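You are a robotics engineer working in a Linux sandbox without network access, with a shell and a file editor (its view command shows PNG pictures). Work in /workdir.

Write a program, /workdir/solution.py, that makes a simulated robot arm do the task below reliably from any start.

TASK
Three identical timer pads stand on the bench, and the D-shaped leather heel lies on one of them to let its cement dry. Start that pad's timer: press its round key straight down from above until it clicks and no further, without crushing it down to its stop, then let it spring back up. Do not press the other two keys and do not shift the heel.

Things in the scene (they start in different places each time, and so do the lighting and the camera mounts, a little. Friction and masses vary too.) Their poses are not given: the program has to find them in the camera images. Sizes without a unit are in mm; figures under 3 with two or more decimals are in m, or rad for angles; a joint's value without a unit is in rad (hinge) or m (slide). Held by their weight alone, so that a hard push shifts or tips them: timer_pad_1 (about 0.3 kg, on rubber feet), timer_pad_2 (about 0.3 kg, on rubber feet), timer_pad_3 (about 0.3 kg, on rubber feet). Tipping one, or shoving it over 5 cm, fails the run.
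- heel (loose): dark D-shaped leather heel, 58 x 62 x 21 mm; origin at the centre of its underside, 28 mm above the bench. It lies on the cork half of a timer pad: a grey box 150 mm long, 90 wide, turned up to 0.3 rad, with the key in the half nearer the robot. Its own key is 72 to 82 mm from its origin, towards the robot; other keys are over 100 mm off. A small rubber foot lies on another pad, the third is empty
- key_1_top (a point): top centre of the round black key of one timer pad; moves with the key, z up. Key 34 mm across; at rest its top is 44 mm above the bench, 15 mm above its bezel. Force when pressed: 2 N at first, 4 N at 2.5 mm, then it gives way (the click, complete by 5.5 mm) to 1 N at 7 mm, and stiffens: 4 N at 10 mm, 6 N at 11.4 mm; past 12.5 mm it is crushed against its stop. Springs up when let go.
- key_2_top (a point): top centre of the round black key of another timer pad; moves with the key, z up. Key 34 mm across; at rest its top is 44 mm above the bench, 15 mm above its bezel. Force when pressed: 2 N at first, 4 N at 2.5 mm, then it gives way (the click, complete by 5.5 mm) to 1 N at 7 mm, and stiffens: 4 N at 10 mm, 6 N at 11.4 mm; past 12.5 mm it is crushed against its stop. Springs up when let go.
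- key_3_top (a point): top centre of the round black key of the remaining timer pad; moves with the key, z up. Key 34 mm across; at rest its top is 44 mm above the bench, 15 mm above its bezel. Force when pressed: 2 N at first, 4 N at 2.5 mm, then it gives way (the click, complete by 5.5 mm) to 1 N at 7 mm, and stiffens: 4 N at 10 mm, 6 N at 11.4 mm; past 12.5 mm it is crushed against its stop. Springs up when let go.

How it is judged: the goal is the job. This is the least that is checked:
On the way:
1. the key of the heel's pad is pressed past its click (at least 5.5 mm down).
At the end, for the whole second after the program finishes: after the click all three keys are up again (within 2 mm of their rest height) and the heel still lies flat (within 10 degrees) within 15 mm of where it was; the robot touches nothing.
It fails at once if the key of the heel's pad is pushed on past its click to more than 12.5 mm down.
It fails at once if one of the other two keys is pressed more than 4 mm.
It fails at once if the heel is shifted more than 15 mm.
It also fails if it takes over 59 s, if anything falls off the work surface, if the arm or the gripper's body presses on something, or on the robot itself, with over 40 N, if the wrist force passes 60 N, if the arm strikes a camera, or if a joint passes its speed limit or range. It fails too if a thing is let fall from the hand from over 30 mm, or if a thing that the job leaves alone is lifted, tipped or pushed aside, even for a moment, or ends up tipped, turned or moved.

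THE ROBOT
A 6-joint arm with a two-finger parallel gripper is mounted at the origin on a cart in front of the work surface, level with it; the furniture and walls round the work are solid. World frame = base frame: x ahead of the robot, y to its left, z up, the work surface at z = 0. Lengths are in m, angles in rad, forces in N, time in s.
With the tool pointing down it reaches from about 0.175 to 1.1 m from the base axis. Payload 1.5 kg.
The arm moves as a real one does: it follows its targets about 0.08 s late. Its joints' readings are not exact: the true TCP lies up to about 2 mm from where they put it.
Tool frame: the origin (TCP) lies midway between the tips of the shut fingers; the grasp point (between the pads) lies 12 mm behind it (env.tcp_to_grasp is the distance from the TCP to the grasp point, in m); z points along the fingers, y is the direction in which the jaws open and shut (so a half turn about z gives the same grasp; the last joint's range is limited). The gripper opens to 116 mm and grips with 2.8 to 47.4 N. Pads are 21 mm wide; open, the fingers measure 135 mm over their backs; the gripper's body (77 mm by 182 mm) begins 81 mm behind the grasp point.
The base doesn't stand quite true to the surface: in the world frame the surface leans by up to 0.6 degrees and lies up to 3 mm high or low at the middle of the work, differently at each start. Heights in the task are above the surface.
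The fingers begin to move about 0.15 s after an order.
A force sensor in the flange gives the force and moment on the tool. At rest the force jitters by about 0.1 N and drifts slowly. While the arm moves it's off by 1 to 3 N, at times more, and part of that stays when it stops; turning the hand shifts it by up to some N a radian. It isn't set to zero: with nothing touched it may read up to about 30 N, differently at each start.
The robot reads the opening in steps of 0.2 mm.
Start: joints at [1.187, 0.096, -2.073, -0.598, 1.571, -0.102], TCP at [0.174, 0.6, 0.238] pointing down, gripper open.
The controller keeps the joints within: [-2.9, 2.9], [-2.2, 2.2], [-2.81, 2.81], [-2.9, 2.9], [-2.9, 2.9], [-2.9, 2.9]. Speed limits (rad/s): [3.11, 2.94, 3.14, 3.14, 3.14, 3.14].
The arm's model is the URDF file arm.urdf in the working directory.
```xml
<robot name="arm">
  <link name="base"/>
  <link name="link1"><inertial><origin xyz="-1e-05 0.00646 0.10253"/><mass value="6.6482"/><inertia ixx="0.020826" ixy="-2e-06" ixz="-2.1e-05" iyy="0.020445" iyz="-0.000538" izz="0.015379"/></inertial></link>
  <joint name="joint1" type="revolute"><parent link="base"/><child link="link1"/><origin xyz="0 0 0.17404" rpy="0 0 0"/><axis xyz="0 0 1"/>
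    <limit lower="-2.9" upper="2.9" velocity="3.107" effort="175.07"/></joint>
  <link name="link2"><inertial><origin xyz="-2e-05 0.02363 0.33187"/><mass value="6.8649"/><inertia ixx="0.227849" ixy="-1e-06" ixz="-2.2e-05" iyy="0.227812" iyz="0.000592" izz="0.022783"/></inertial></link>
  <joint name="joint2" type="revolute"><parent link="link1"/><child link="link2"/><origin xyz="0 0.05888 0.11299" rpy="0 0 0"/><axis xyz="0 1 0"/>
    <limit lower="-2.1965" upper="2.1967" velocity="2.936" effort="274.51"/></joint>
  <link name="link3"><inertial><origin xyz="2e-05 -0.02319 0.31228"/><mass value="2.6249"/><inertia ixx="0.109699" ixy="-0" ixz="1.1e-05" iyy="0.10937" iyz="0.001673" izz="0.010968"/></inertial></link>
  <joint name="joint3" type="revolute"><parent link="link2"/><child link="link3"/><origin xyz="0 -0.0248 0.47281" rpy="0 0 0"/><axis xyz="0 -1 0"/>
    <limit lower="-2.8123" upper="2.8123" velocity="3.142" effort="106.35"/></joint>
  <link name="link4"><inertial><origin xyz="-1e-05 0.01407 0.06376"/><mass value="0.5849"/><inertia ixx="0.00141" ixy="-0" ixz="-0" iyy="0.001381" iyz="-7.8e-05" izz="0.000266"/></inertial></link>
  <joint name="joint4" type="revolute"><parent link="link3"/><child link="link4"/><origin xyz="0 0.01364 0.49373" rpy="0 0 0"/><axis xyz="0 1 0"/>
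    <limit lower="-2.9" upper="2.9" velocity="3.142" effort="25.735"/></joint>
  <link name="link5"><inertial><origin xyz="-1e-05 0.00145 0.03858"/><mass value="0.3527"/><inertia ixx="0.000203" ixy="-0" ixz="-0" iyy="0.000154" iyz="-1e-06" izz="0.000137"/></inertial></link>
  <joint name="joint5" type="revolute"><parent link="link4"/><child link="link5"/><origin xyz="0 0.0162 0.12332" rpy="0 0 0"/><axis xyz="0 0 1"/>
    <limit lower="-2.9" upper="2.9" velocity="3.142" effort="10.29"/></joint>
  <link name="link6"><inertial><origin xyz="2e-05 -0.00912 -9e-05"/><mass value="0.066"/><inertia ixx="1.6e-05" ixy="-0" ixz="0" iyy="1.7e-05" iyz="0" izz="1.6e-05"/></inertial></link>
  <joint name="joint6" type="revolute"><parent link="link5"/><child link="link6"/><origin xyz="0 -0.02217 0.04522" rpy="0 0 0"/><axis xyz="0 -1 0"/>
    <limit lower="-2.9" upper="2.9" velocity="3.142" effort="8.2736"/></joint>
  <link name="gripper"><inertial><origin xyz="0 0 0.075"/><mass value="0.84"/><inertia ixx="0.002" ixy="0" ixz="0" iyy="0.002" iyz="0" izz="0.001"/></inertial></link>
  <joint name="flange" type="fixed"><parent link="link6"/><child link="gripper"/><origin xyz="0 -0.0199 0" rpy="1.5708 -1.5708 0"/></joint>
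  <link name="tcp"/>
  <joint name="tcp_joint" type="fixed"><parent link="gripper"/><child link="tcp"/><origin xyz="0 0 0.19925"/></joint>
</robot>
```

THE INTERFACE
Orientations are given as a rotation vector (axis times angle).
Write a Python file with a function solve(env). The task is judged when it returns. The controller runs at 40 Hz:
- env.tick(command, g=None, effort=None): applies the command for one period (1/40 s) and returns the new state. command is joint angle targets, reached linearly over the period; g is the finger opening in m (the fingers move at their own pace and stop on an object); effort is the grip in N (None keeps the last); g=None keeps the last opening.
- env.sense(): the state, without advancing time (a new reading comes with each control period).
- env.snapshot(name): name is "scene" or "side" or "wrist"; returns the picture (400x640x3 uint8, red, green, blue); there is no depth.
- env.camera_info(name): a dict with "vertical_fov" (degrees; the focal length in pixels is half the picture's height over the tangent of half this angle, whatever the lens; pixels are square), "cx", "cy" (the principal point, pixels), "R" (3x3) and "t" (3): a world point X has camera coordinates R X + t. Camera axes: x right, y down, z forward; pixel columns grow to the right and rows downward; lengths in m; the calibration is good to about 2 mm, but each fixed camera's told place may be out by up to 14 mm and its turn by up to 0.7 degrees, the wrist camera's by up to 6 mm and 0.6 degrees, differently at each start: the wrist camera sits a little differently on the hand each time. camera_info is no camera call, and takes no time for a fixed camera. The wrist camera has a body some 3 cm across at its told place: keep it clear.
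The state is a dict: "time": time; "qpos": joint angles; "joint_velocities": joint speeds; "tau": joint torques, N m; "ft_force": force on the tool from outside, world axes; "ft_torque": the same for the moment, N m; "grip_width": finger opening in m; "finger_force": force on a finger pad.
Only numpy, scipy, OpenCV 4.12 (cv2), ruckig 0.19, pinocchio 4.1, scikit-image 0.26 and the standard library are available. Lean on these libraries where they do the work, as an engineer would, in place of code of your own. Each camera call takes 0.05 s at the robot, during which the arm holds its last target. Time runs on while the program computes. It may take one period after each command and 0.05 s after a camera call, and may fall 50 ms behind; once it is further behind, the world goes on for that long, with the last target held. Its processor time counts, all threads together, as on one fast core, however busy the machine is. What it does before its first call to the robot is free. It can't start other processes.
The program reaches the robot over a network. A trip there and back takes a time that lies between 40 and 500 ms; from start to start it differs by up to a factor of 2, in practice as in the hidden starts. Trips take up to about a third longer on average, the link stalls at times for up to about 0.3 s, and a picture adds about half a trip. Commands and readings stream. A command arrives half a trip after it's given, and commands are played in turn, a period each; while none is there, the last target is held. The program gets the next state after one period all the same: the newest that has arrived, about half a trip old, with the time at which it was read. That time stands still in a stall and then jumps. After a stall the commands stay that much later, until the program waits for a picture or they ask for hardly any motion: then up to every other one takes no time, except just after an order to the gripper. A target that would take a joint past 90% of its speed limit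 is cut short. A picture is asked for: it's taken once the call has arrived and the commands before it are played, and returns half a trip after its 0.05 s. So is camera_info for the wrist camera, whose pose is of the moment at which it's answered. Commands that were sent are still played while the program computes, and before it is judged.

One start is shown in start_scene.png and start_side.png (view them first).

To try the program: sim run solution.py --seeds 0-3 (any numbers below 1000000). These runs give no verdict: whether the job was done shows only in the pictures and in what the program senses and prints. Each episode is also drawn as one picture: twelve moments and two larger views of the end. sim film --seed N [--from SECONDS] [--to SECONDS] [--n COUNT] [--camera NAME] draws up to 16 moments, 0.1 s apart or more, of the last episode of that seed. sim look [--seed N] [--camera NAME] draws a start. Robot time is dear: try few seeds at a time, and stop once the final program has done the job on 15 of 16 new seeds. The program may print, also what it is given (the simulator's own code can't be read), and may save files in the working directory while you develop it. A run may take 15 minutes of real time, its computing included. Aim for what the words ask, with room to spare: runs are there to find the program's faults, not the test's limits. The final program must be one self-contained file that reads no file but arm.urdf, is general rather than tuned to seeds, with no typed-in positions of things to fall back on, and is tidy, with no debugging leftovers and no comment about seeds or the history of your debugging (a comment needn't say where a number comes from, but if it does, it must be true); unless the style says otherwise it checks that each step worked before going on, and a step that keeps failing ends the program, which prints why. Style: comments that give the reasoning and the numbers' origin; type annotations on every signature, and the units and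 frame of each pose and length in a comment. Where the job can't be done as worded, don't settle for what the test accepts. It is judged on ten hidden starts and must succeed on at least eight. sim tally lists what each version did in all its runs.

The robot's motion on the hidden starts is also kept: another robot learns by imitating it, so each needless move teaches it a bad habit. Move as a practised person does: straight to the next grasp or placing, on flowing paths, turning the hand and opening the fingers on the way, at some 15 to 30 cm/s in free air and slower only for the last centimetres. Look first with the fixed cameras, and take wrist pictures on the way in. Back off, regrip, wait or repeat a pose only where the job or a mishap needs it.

View /workdir/start_scene.png

View /workdir/start_side.png

```bash
cd /workdir; ls -la; sim --help; sim run --help; sim look --help; sim film --help; nproc
```

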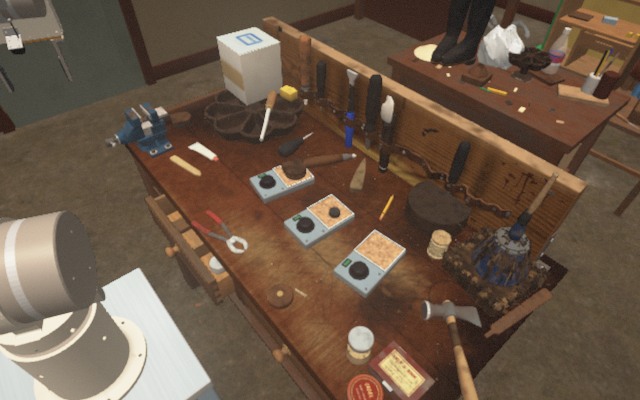

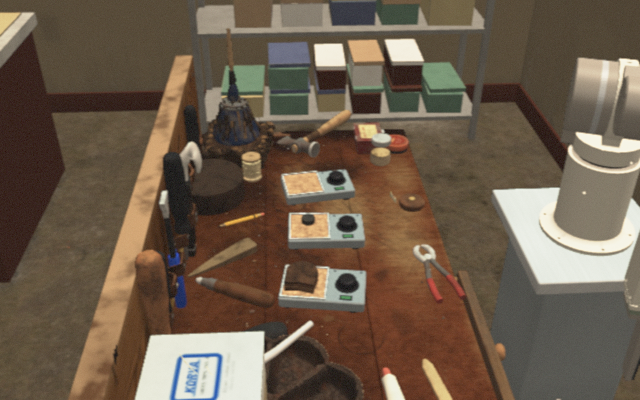

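```text
total 840
drwxr-xr-x  3 agent agent   4096 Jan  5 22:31 .
drwxr-xr-x 23 root  root    4096 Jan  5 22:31 ..
-rw-r--r--  1 agent agent   3054 Jan  1  1970 arm.urdf
drwxr-xr-x  2 agent agent   4096 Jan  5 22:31 pics
-rw-r--r--  1 agent agent 421500 Jan  1  1970 start_scene.png
-rw-r--r--  1 agent agent 418260 Jan  1  1970 start_side.png
usage: sim [-h] {run,look,film,tally} ...

positional arguments:
  {run,look,film,tally}

options:
  -h, --help            show this help message and exit
usage: sim run [-h] [--seeds SEEDS] [--film] program

positional arguments:
  program

options:
  -h, --help     show this help message and exit
  --seeds SEEDS
  --film
usage: sim look [-h] [--seed SEED] [--camera CAMERA]

options:
  -h, --help       show this help message and exit
  --seed SEED
  --camera CAMERA
usage: sim film [-h] [--seed SEED] [--from START] [--to STOP] [--n N]
                [--camera CAMERA]

options:
  -h, --help       show this help message and exit
  --seed SEED
  --from START
  --to STOP
  --n N
  --camera CAMERA
4
```

```bash
cd /workdir; sim look --seed 1; sim look --seed 2 --camera side; sim look --seed 2 --camera wrist; ls pics; sim tally; which python python3
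```

```text
picture: /workdir/pics/look_1.png
picture: /workdir/pics/look_2.png
picture: /workdir/pics/look_3.png
look_1.png
look_2.png
look_3.png
no runs yet
/bin/python
/bin/python3
```

View /workdir/pics/look_1.png

View /workdir/pics/look_2.png

View /workdir/pics/look_3.png

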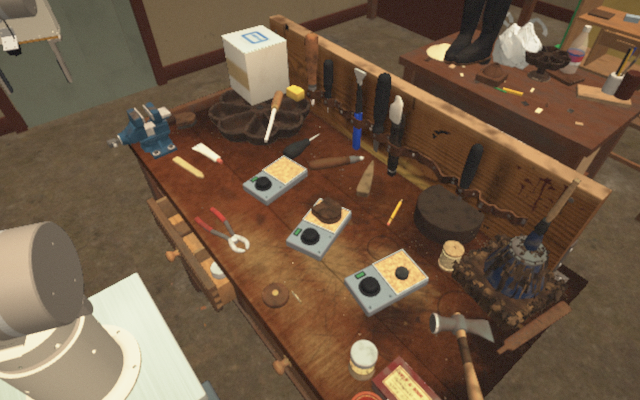

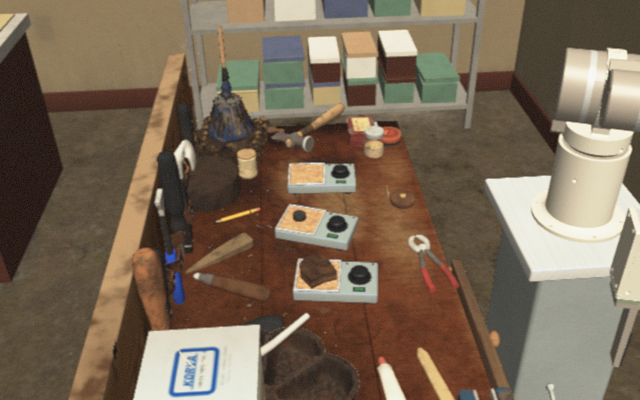

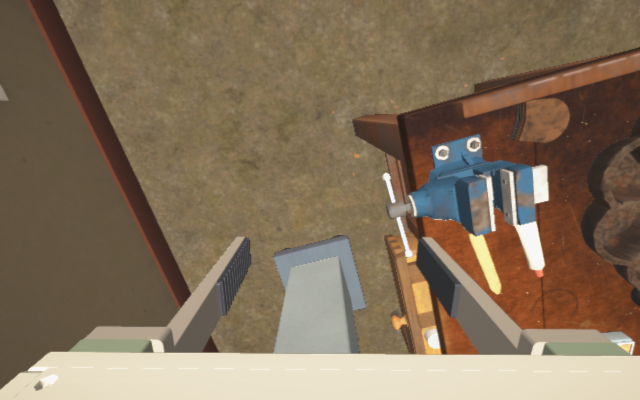

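```bash
cd /workdir; mkdir -p data; cat > grab.py <<'E'
import numpy as np, pickle, os, time
def solve(env):
    d={}
    s=env.sense(); print(s, env.tcp_to_grasp)
    for n in ("scene","side","wrist"):
        d[n]=env.snapshot(n); print(n, env.sense()["time"]); d[n+"_i"]=env.camera_info(n); print(env.sense()["time"])
    d["s"]=env.sense()
    print({k:v for k,v in d.items() if k.endswith("_i")})
    pickle.dump(d,open(f"/workdir/data/g_{int(d['scene'].sum())}.pkl","wb"))
    print(int(d['scene'].sum()))
E
sim run grab.py --seeds 0-7 > grab.log; head -70 grab.log; ls data
```

```text
seed 0: ran (3.26 s)
  peaks (forces smoothed over 0.04 s; joint_speed as a share of its limit): {'wrist_N': 0.02, 'joint_speed': 0.0}
  printed:
    {'time': 0.0, 'qpos': array([ 1.18649883,  0.09601704, -2.07382943, -0.59747575,  1.57080349,
           -0.10250347]), 'joint_velocities': array([ 0.0011231 , -0.00064792, -0.00233744, -0.00039648, -0.00159716,
           -0.00019802]), 'tau': array([-4.48290249e-03, -2.06268972e+01,  1.63058306e+01, -2.36915078e+00,
           -7.56962633e-03,  3.86642265e-03]), 'ft_force': array([ 2.33732789,  4.09404756, -6.83212179]), 'ft_torque': array([ 0.10576015, -0.13613237, -0.04486918]), 'finger_force': 0.0, 'grip_width': 0.11610000000000001} 0.0115
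    scene 0.3917
    0.3917
    side 0.9167
    0.9167
    wrist 1.4667
    1.7917
    {'scene_i': {'vertical_fov': 53.72145382216501, 'cx': 321.8805196166074, 'cy': 203.9579910259802, 'R': array([[ 0.77753391, -0.627951  , -0.0334448 ],
           [-0.4704537 , -0.54558075, -0.69355242],
           [ 0.41727009,  0.55499476, -0.71962941]]), 't': array([-0.3995367 ,  0.28512291,  0.72320442])}, 'side_i': {'vertical_fov': 33.11176561148492, 'cx': 321.11292754647826, 'cy': 198.4934406503844, 'R': array([[-0.99792413,  0.06425864, -0.00427369],
           [ 0.03964606,  0.56068858, -0.82707709],
           [-0.05075064, -0.82552961, -0.56207226]]), 't': array([0.51385655, 0.04188809, 1.38539223])}, 'wrist_i': {'vertical_fov': 70.64642884998047, 'cx': 319.7353441661629, 'cy': 200.45001512718898, 'R': array([[ 9.60670833e-01, -2.77689524e-01,  2.81420748e-04],
           [-2.66567605e-01, -9.21909509e-01,  2.81113090e-01],
           [-7.78027158e-02, -2.70132164e-01, -9.59674607e-01]]), 't': array([0.00733536, 0.56189485, 0.59882853])}}
    62727970
seed 1: ran (3.03 s)
  peaks (forces smoothed over 0.04 s; joint_speed as a share of its limit): {'wrist_N': 0.03, 'joint_speed': 0.0}
  printed:
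    {'time': 0.0, 'qpos': array([ 1.18650493,  0.09601233, -2.07383071, -0.59747629,  1.57080648,
           -0.10249903]), 'joint_velocities': array([-0.0003755 ,  0.00038037, -0.00142222, -0.00030588,  0.00262665,
            0.00161335]), 'tau': array([-1.74987800e-01, -2.03618787e+01,  2.08168811e+01, -2.37534988e+00,
           -1.75498400e-03,  9.04966547e-03]), 'ft_force': array([ 0.49963208, -4.18695507, -1.76941706]), 'ft_torque': array([-0.04151383,  0.01649918, -0.04248806]), 'finger_force': 0.0, 'grip_width': 0.11610000000000001} 0.0115
    scene 0.3167
    0.3167
    side 0.8167
    0.8167
    wrist 1.3
    1.5833
    {'scene_i': {'vertical_fov': 53.72145382216501, 'cx': 321.8805196166074, 'cy': 203.9579910259802, 'R': array([[ 0.78102189, -0.62442366, -0.00999459],
           [-0.45417286, -0.55694398, -0.69537071],
           [ 0.4286395 ,  0.54763902, -0.71858172]]), 't': array([-0.41897023,  0.30257064,  0.69127752])}, 'side_i': {'vertical_fov': 33.11176561148492, 'cx': 321.11292754647826, 'cy': 198.4934406503844, 'R': array([[-0.99657957,  0.08252285,  0.00437545],
           [ 0.04307432,  0.56391011, -0.82471206],
           [-0.07052495, -0.82170272, -0.56553591]]), 't': array([0.50980932, 0.03985135, 1.41274679])}, 'wrist_i': {'vertical_fov': 70.64642884998047, 'cx': 319.7353441661629, 'cy': 200.45001512718898, 'R': array([[ 9.60672074e-01, -2.77685231e-01,  2.79663000e-04],
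           [-2.66563538e-01, -9.21912669e-01,  2.81106581e-01],
           [-7.78013209e-02, -2.70125790e-01, -9.59676514e-01]]), 't': array([0.00733699, 0.56189792, 0.5988264 ])}}
    69645608
seed 2: ran (3.7 s)
  peaks (forces smoothed over 0.04 s; joint_speed as a share of its limit): {'wrist_N': 0.02, 'joint_speed': 0.0}
  printed:
    {'time': 0.0, 'qpos': array([ 1.18650184,  0.09602025, -2.07382604, -0.59747589,  1.57080152,
           -0.10249768]), 'joint_velocities': array([-0.00076075, -0.0007312 ,  0.00135156,  0.0003595 ,  0.00111769,
           -0.00182234]), 'tau': array([ 3.69390988e-02, -2.07124511e+01,  2.06796009e+01, -2.36755237e+00,
           -5.45431241e-03, -7.16465954e-03]), 'ft_force': array([-0.17831688, -1.36200838, -5.93871697]), 'ft_torque': array([ 0.04397055,  0.08395498, -0.01986987]), 'finger_force': 0.0, 'grip_width': 0.11610000000000001} 0.0115
    scene 0.45
    0.45
    side 1.1
    1.1
    wrist 1.7583
    2.1833
    {'scene_i': {'vertical_fov': 53.72145382216501, 'cx': 321.8805196166074, 'cy': 203.9579910259802, 'R': array([[ 0.78627923, -0.61785569, -0.00439534],
           [-0.44653214, -0.56330846, -0.69519251],
           [ 0.42705272,  0.54857809, -0.71881017]]), 't': array([-0.40629903,  0.27035905,  0.71597749])}, 'side_i': {'vertical_fov': 33.11176561148492, 'cx': 321.11292754647826, 'cy': 198.4934406503844, 'R': array([[-0.99712981,  0.07126712, -0.02555655],
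           [ 0.06209949,  0.57676266, -0.81454803],
           [-0.04331042, -0.81379717, -0.5795329 ]]), 't': array([0.54684892, 0.01359404, 1.39688679])}, 'wrist_i': {'vertical_fov': 70.64642884998047, 'cx': 319.7353441661629, 'cy': 200.45001512718898, 'R': array([[ 9.60670556e-01, -2.77690479e-01,  2.82465743e-04],
           [-2.66569085e-01, -9.21910135e-01,  2.81109633e-01],
           [-7.78010606e-02, -2.70129044e-01, -9.59675619e-01]]), 't': array([0.00732776, 0.56190137, 0.59882731])}}
    62885590
seed 3: ran (2.97 s)
  peaks (forces smoothed over 0.04 s; joint_speed as a share of its limit): {'wrist_N': 0.02, 'joint_speed': 0.0}
  printed:
    {'time': 0.0, 'qpos': array([ 1.18649569,  0.09601929, -2.07382781, -0.59747573,  1.57080071,
           -0.10250044]), 'joint_velocities': array([-0.00097609,  0.00109779,  0.00046418,  0.00118753, -0.00038107,
           -0.00083919]), 'tau': array([ 2.10113158e-01, -2.07035404e+01,  2.06842976e+01, -2.35715071e+00,
            7.53746744e-03, -1.33670728e-03]), 'ft_force': array([2.01875142, 0.18359052, 0.56297354]), 'ft_torque': array([ 0.00255049, -0.02739131, -0.01101754]), 'finger_force': 0.0, 'grip_width': 0.11610000000000001} 0.0115
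g_62727970.pkl
g_62885590.pkl
g_64362245.pkl
g_64734274.pkl
g_65993026.pkl
g_67125640.pkl
g_68833586.pkl
g_69645608.pkl
```

```bash
cd /workdir; grep -E "^    [0-9]{8}$" grab.log | awk '{system("mv data/g_"$1".pkl data/s"NR-1".pkl")}'; grep -E "^    scene" grab.log
cat > v.py <<'E'
import numpy as np, pickle, cv2, pinocchio as pin
np.set_printoptions(precision=4,suppress=True)
def ortho(im,c,z,res=0.002):
    xs=np.arange(0.9,0.25,-res); ys=np.arange(0.45,-0.45,-res)
    X,Y=np.meshgrid(xs,ys,indexing='ij'); P=np.stack([X,Y,0*X+z],-1)@c['R'].T+c['t']
    f=200/np.tan(np.radians(c['vertical_fov'])/2)
    return cv2.remap(im,(f*P[...,0]/P[...,2]+c['cx']).astype('f4'),(f*P[...,1]/P[...,2]+c['cy']).astype('f4'),cv2.INTER_CUBIC)
rows=[]
for s in range(8):
    d=pickle.load(open(f'data/s{s}.pkl','rb'))
    rows.append(np.hstack([ortho(d[n],d[n+'_i'],0.028) for n in('scene','side')]))
    print([ -d[n+'_i']['R'].T@d[n+'_i']['t'] for n in('scene','side','wrist')])
cv2.imwrite('o.png',np.hstack([np.vstack(rows[:4]),np.vstack(rows[4:])])[...,::-1])
m=pin.buildModelFromUrdf('arm.urdf');D=m.createData();pin.framesForwardKinematics(m,D,d['s']['qpos']);T=D.oMf[m.getFrameId('tcp')];print(T)
c=d['wrist_i'];print(T.inverse()*pin.SE3(c['R'],c['t']).inverse())
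E
python v.py
```

View /workdir/o.png

```text
    scene 0.3917
    scene 0.3167
    scene 0.45
    scene 0.3167
    scene 0.4333
    scene 0.325
    scene 0.325
    scene 0.5333
[array([ 0.143 , -0.4967,  0.7048]), array([0.5814, 1.0872, 0.8155]), array([0.1893, 0.6818, 0.4167])]
[array([ 0.1683, -0.4717,  0.703 ]), array([0.606 , 1.0963, 0.8296]), array([0.1893, 0.6818, 0.4167])]
[array([ 0.1344, -0.4915,  0.7008]), array([0.6049, 1.09  , 0.8346]), array([0.1893, 0.6818, 0.4167])]
[array([ 0.1408, -0.4752,  0.7028]), array([0.5725, 1.0945, 0.8269]), array([0.1893, 0.6818, 0.4167])]
[array([ 0.1572, -0.4628,  0.7344]), array([0.5936, 1.0959, 0.833 ]), array([0.1893, 0.6818, 0.4167])]
[array([ 0.1519, -0.4657,  0.6992]), array([0.6068, 1.0786, 0.8287]), array([0.1893, 0.6818, 0.4167])]
[array([ 0.1676, -0.4588,  0.7339]), array([0.5866, 1.0919, 0.8424]), array([0.1893, 0.6818, 0.4167])]
[array([ 0.1243, -0.4852,  0.6937]), array([0.5769, 1.0703, 0.8156]), array([0.1893, 0.6818, 0.4167])]
  R =
    0.278087     0.960556 -0.000600615
    0.960555    -0.278087   -0.0014562
 -0.00156579 -0.000171973    -0.999999
  p =  0.17365 0.599899 0.237683

  R =
 0.000411142    -0.960115    -0.279607
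           1  0.000267063  0.000553387
-0.000456643    -0.279607     0.960114
  p =    0.082766 -0.00775576   -0.179161
```

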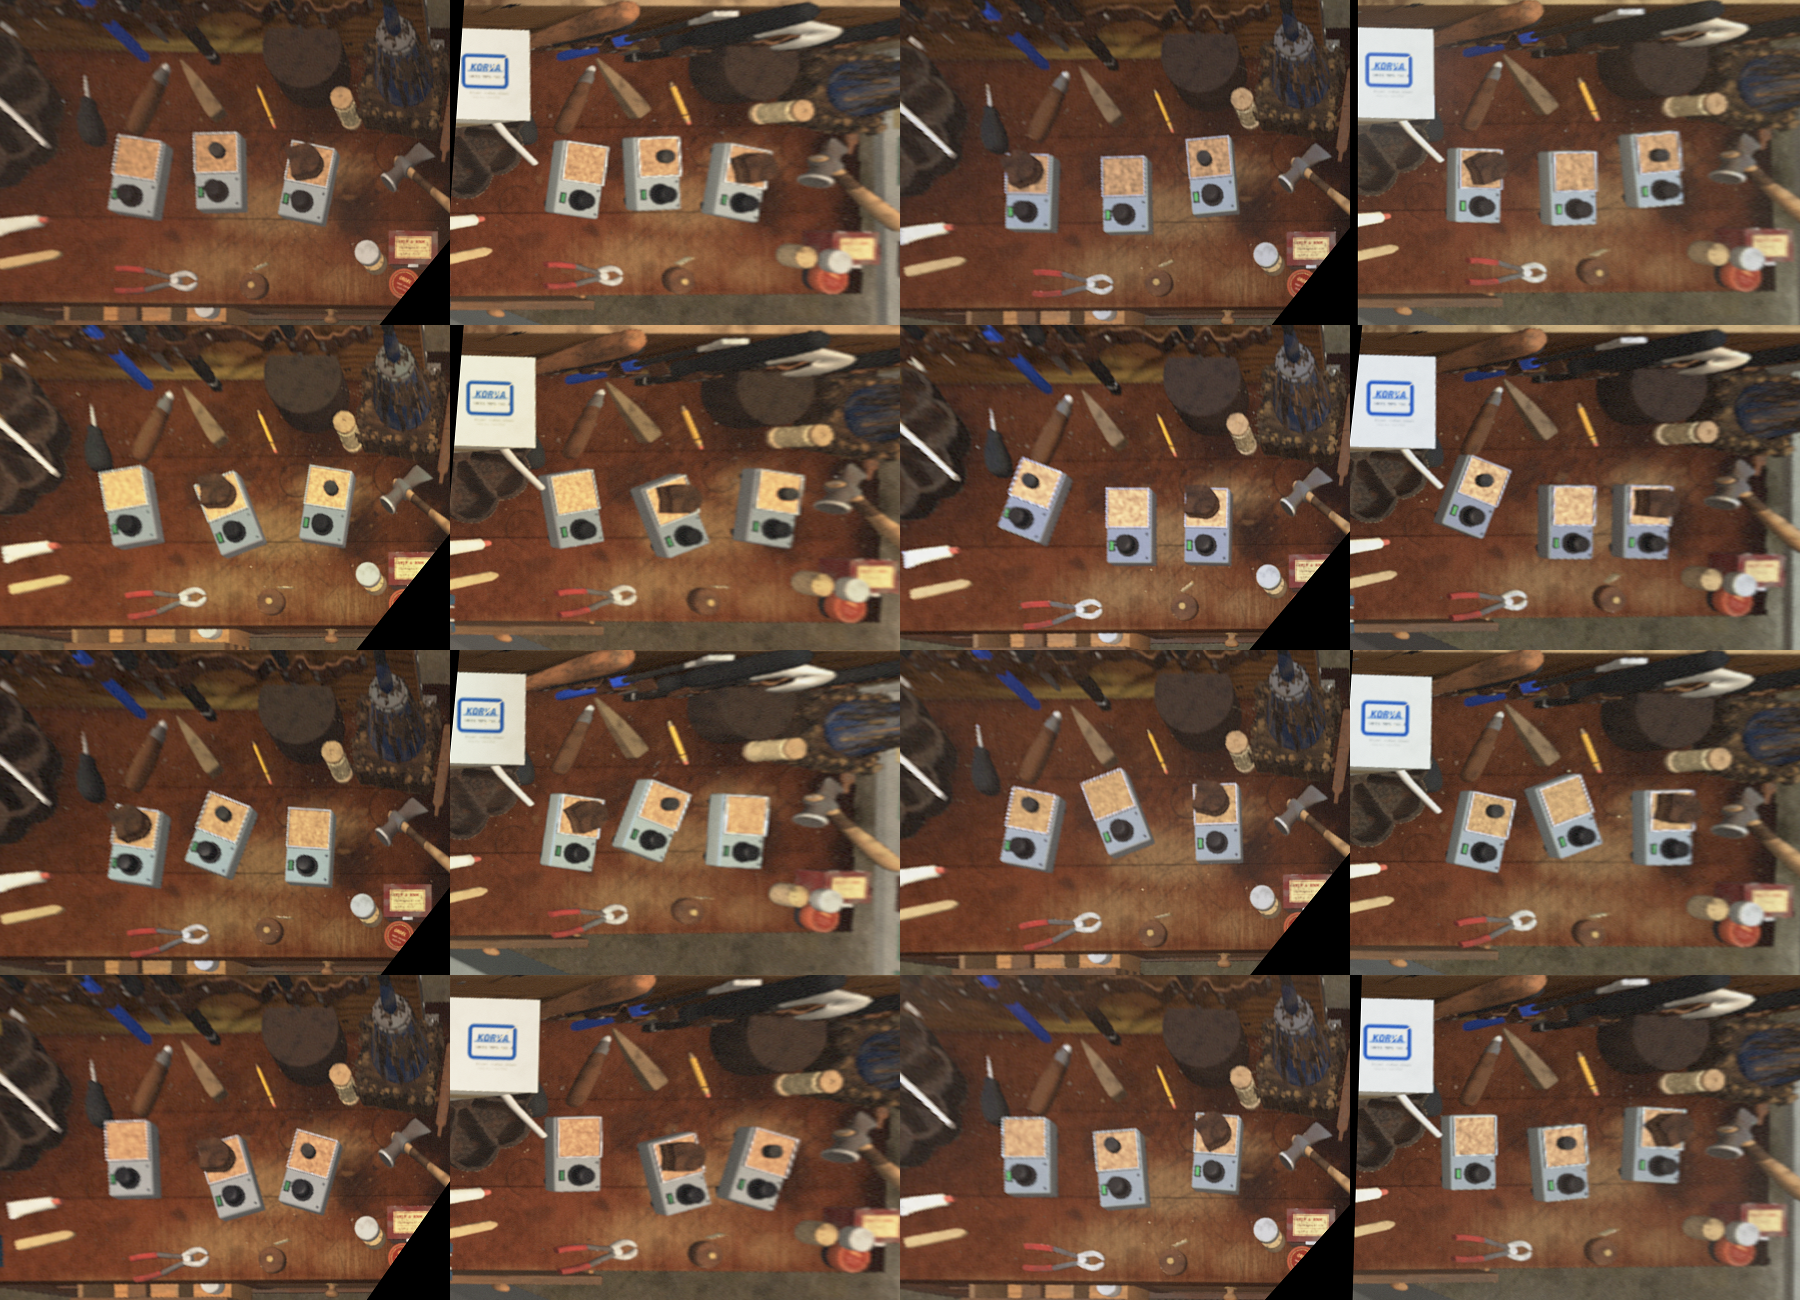

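```bash
cd /workdir; cat > v2.py <<'E'
import numpy as np, pickle, cv2
def ortho(im,c,z,res=0.0005):
    xs=np.arange(0.68,0.40,-res); ys=np.arange(0.3,-0.3,-res)
    X,Y=np.meshgrid(xs,ys,indexing='ij'); P=np.stack([X,Y,0*X+z],-1)@c['R'].T+c['t']
    f=200/np.tan(np.radians(c['vertical_fov'])/2)
    return cv2.remap(im,(f*P[...,0]/P[...,2]+c['cx']).astype('f4'),(f*P[...,1]/P[...,2]+c['cy']).astype('f4'),cv2.INTER_CUBIC)
d=pickle.load(open(f'data/s4.pkl','rb'))
cv2.imwrite('o.png',np.vstack([ortho(d[n],d[n+'_i'],0.028) for n in('scene','side')])[...,::-1])
# locate vice / box by triangulation
def ray(c,u,v):
    f=200/np.tan(np.radians(c['vertical_fov'])/2); return -c['R'].T@c['t'], c['R'].T@np.array([(u-c['cx'])/f,(v-c['cy'])/f,1])
d=pickle.load(open(f'data/s1.pkl','rb'))
for uv,z in (((160,152),0),((145,108),0.08),((225,38),0.2),((108,145),0.04)):
    o,r=ray(d['scene_i'],*uv);print(o+r*(z-o[2])/r[2])
for uv,z in (((490,200),0.08),):
    o,r=ray(d['wrist_i'],*uv);print(o+r*(z-o[2])/r[2])
E
python v2.py
```

View /workdir/o.png

```text
[0.35815556 0.51776957 0.        ]
[0.38450604 0.6284215  0.08      ]
[0.676041   0.63758662 0.2       ]
[0.2482281 0.5825583 0.04     ]
[0.36547468 0.52881748 0.08      ]
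```

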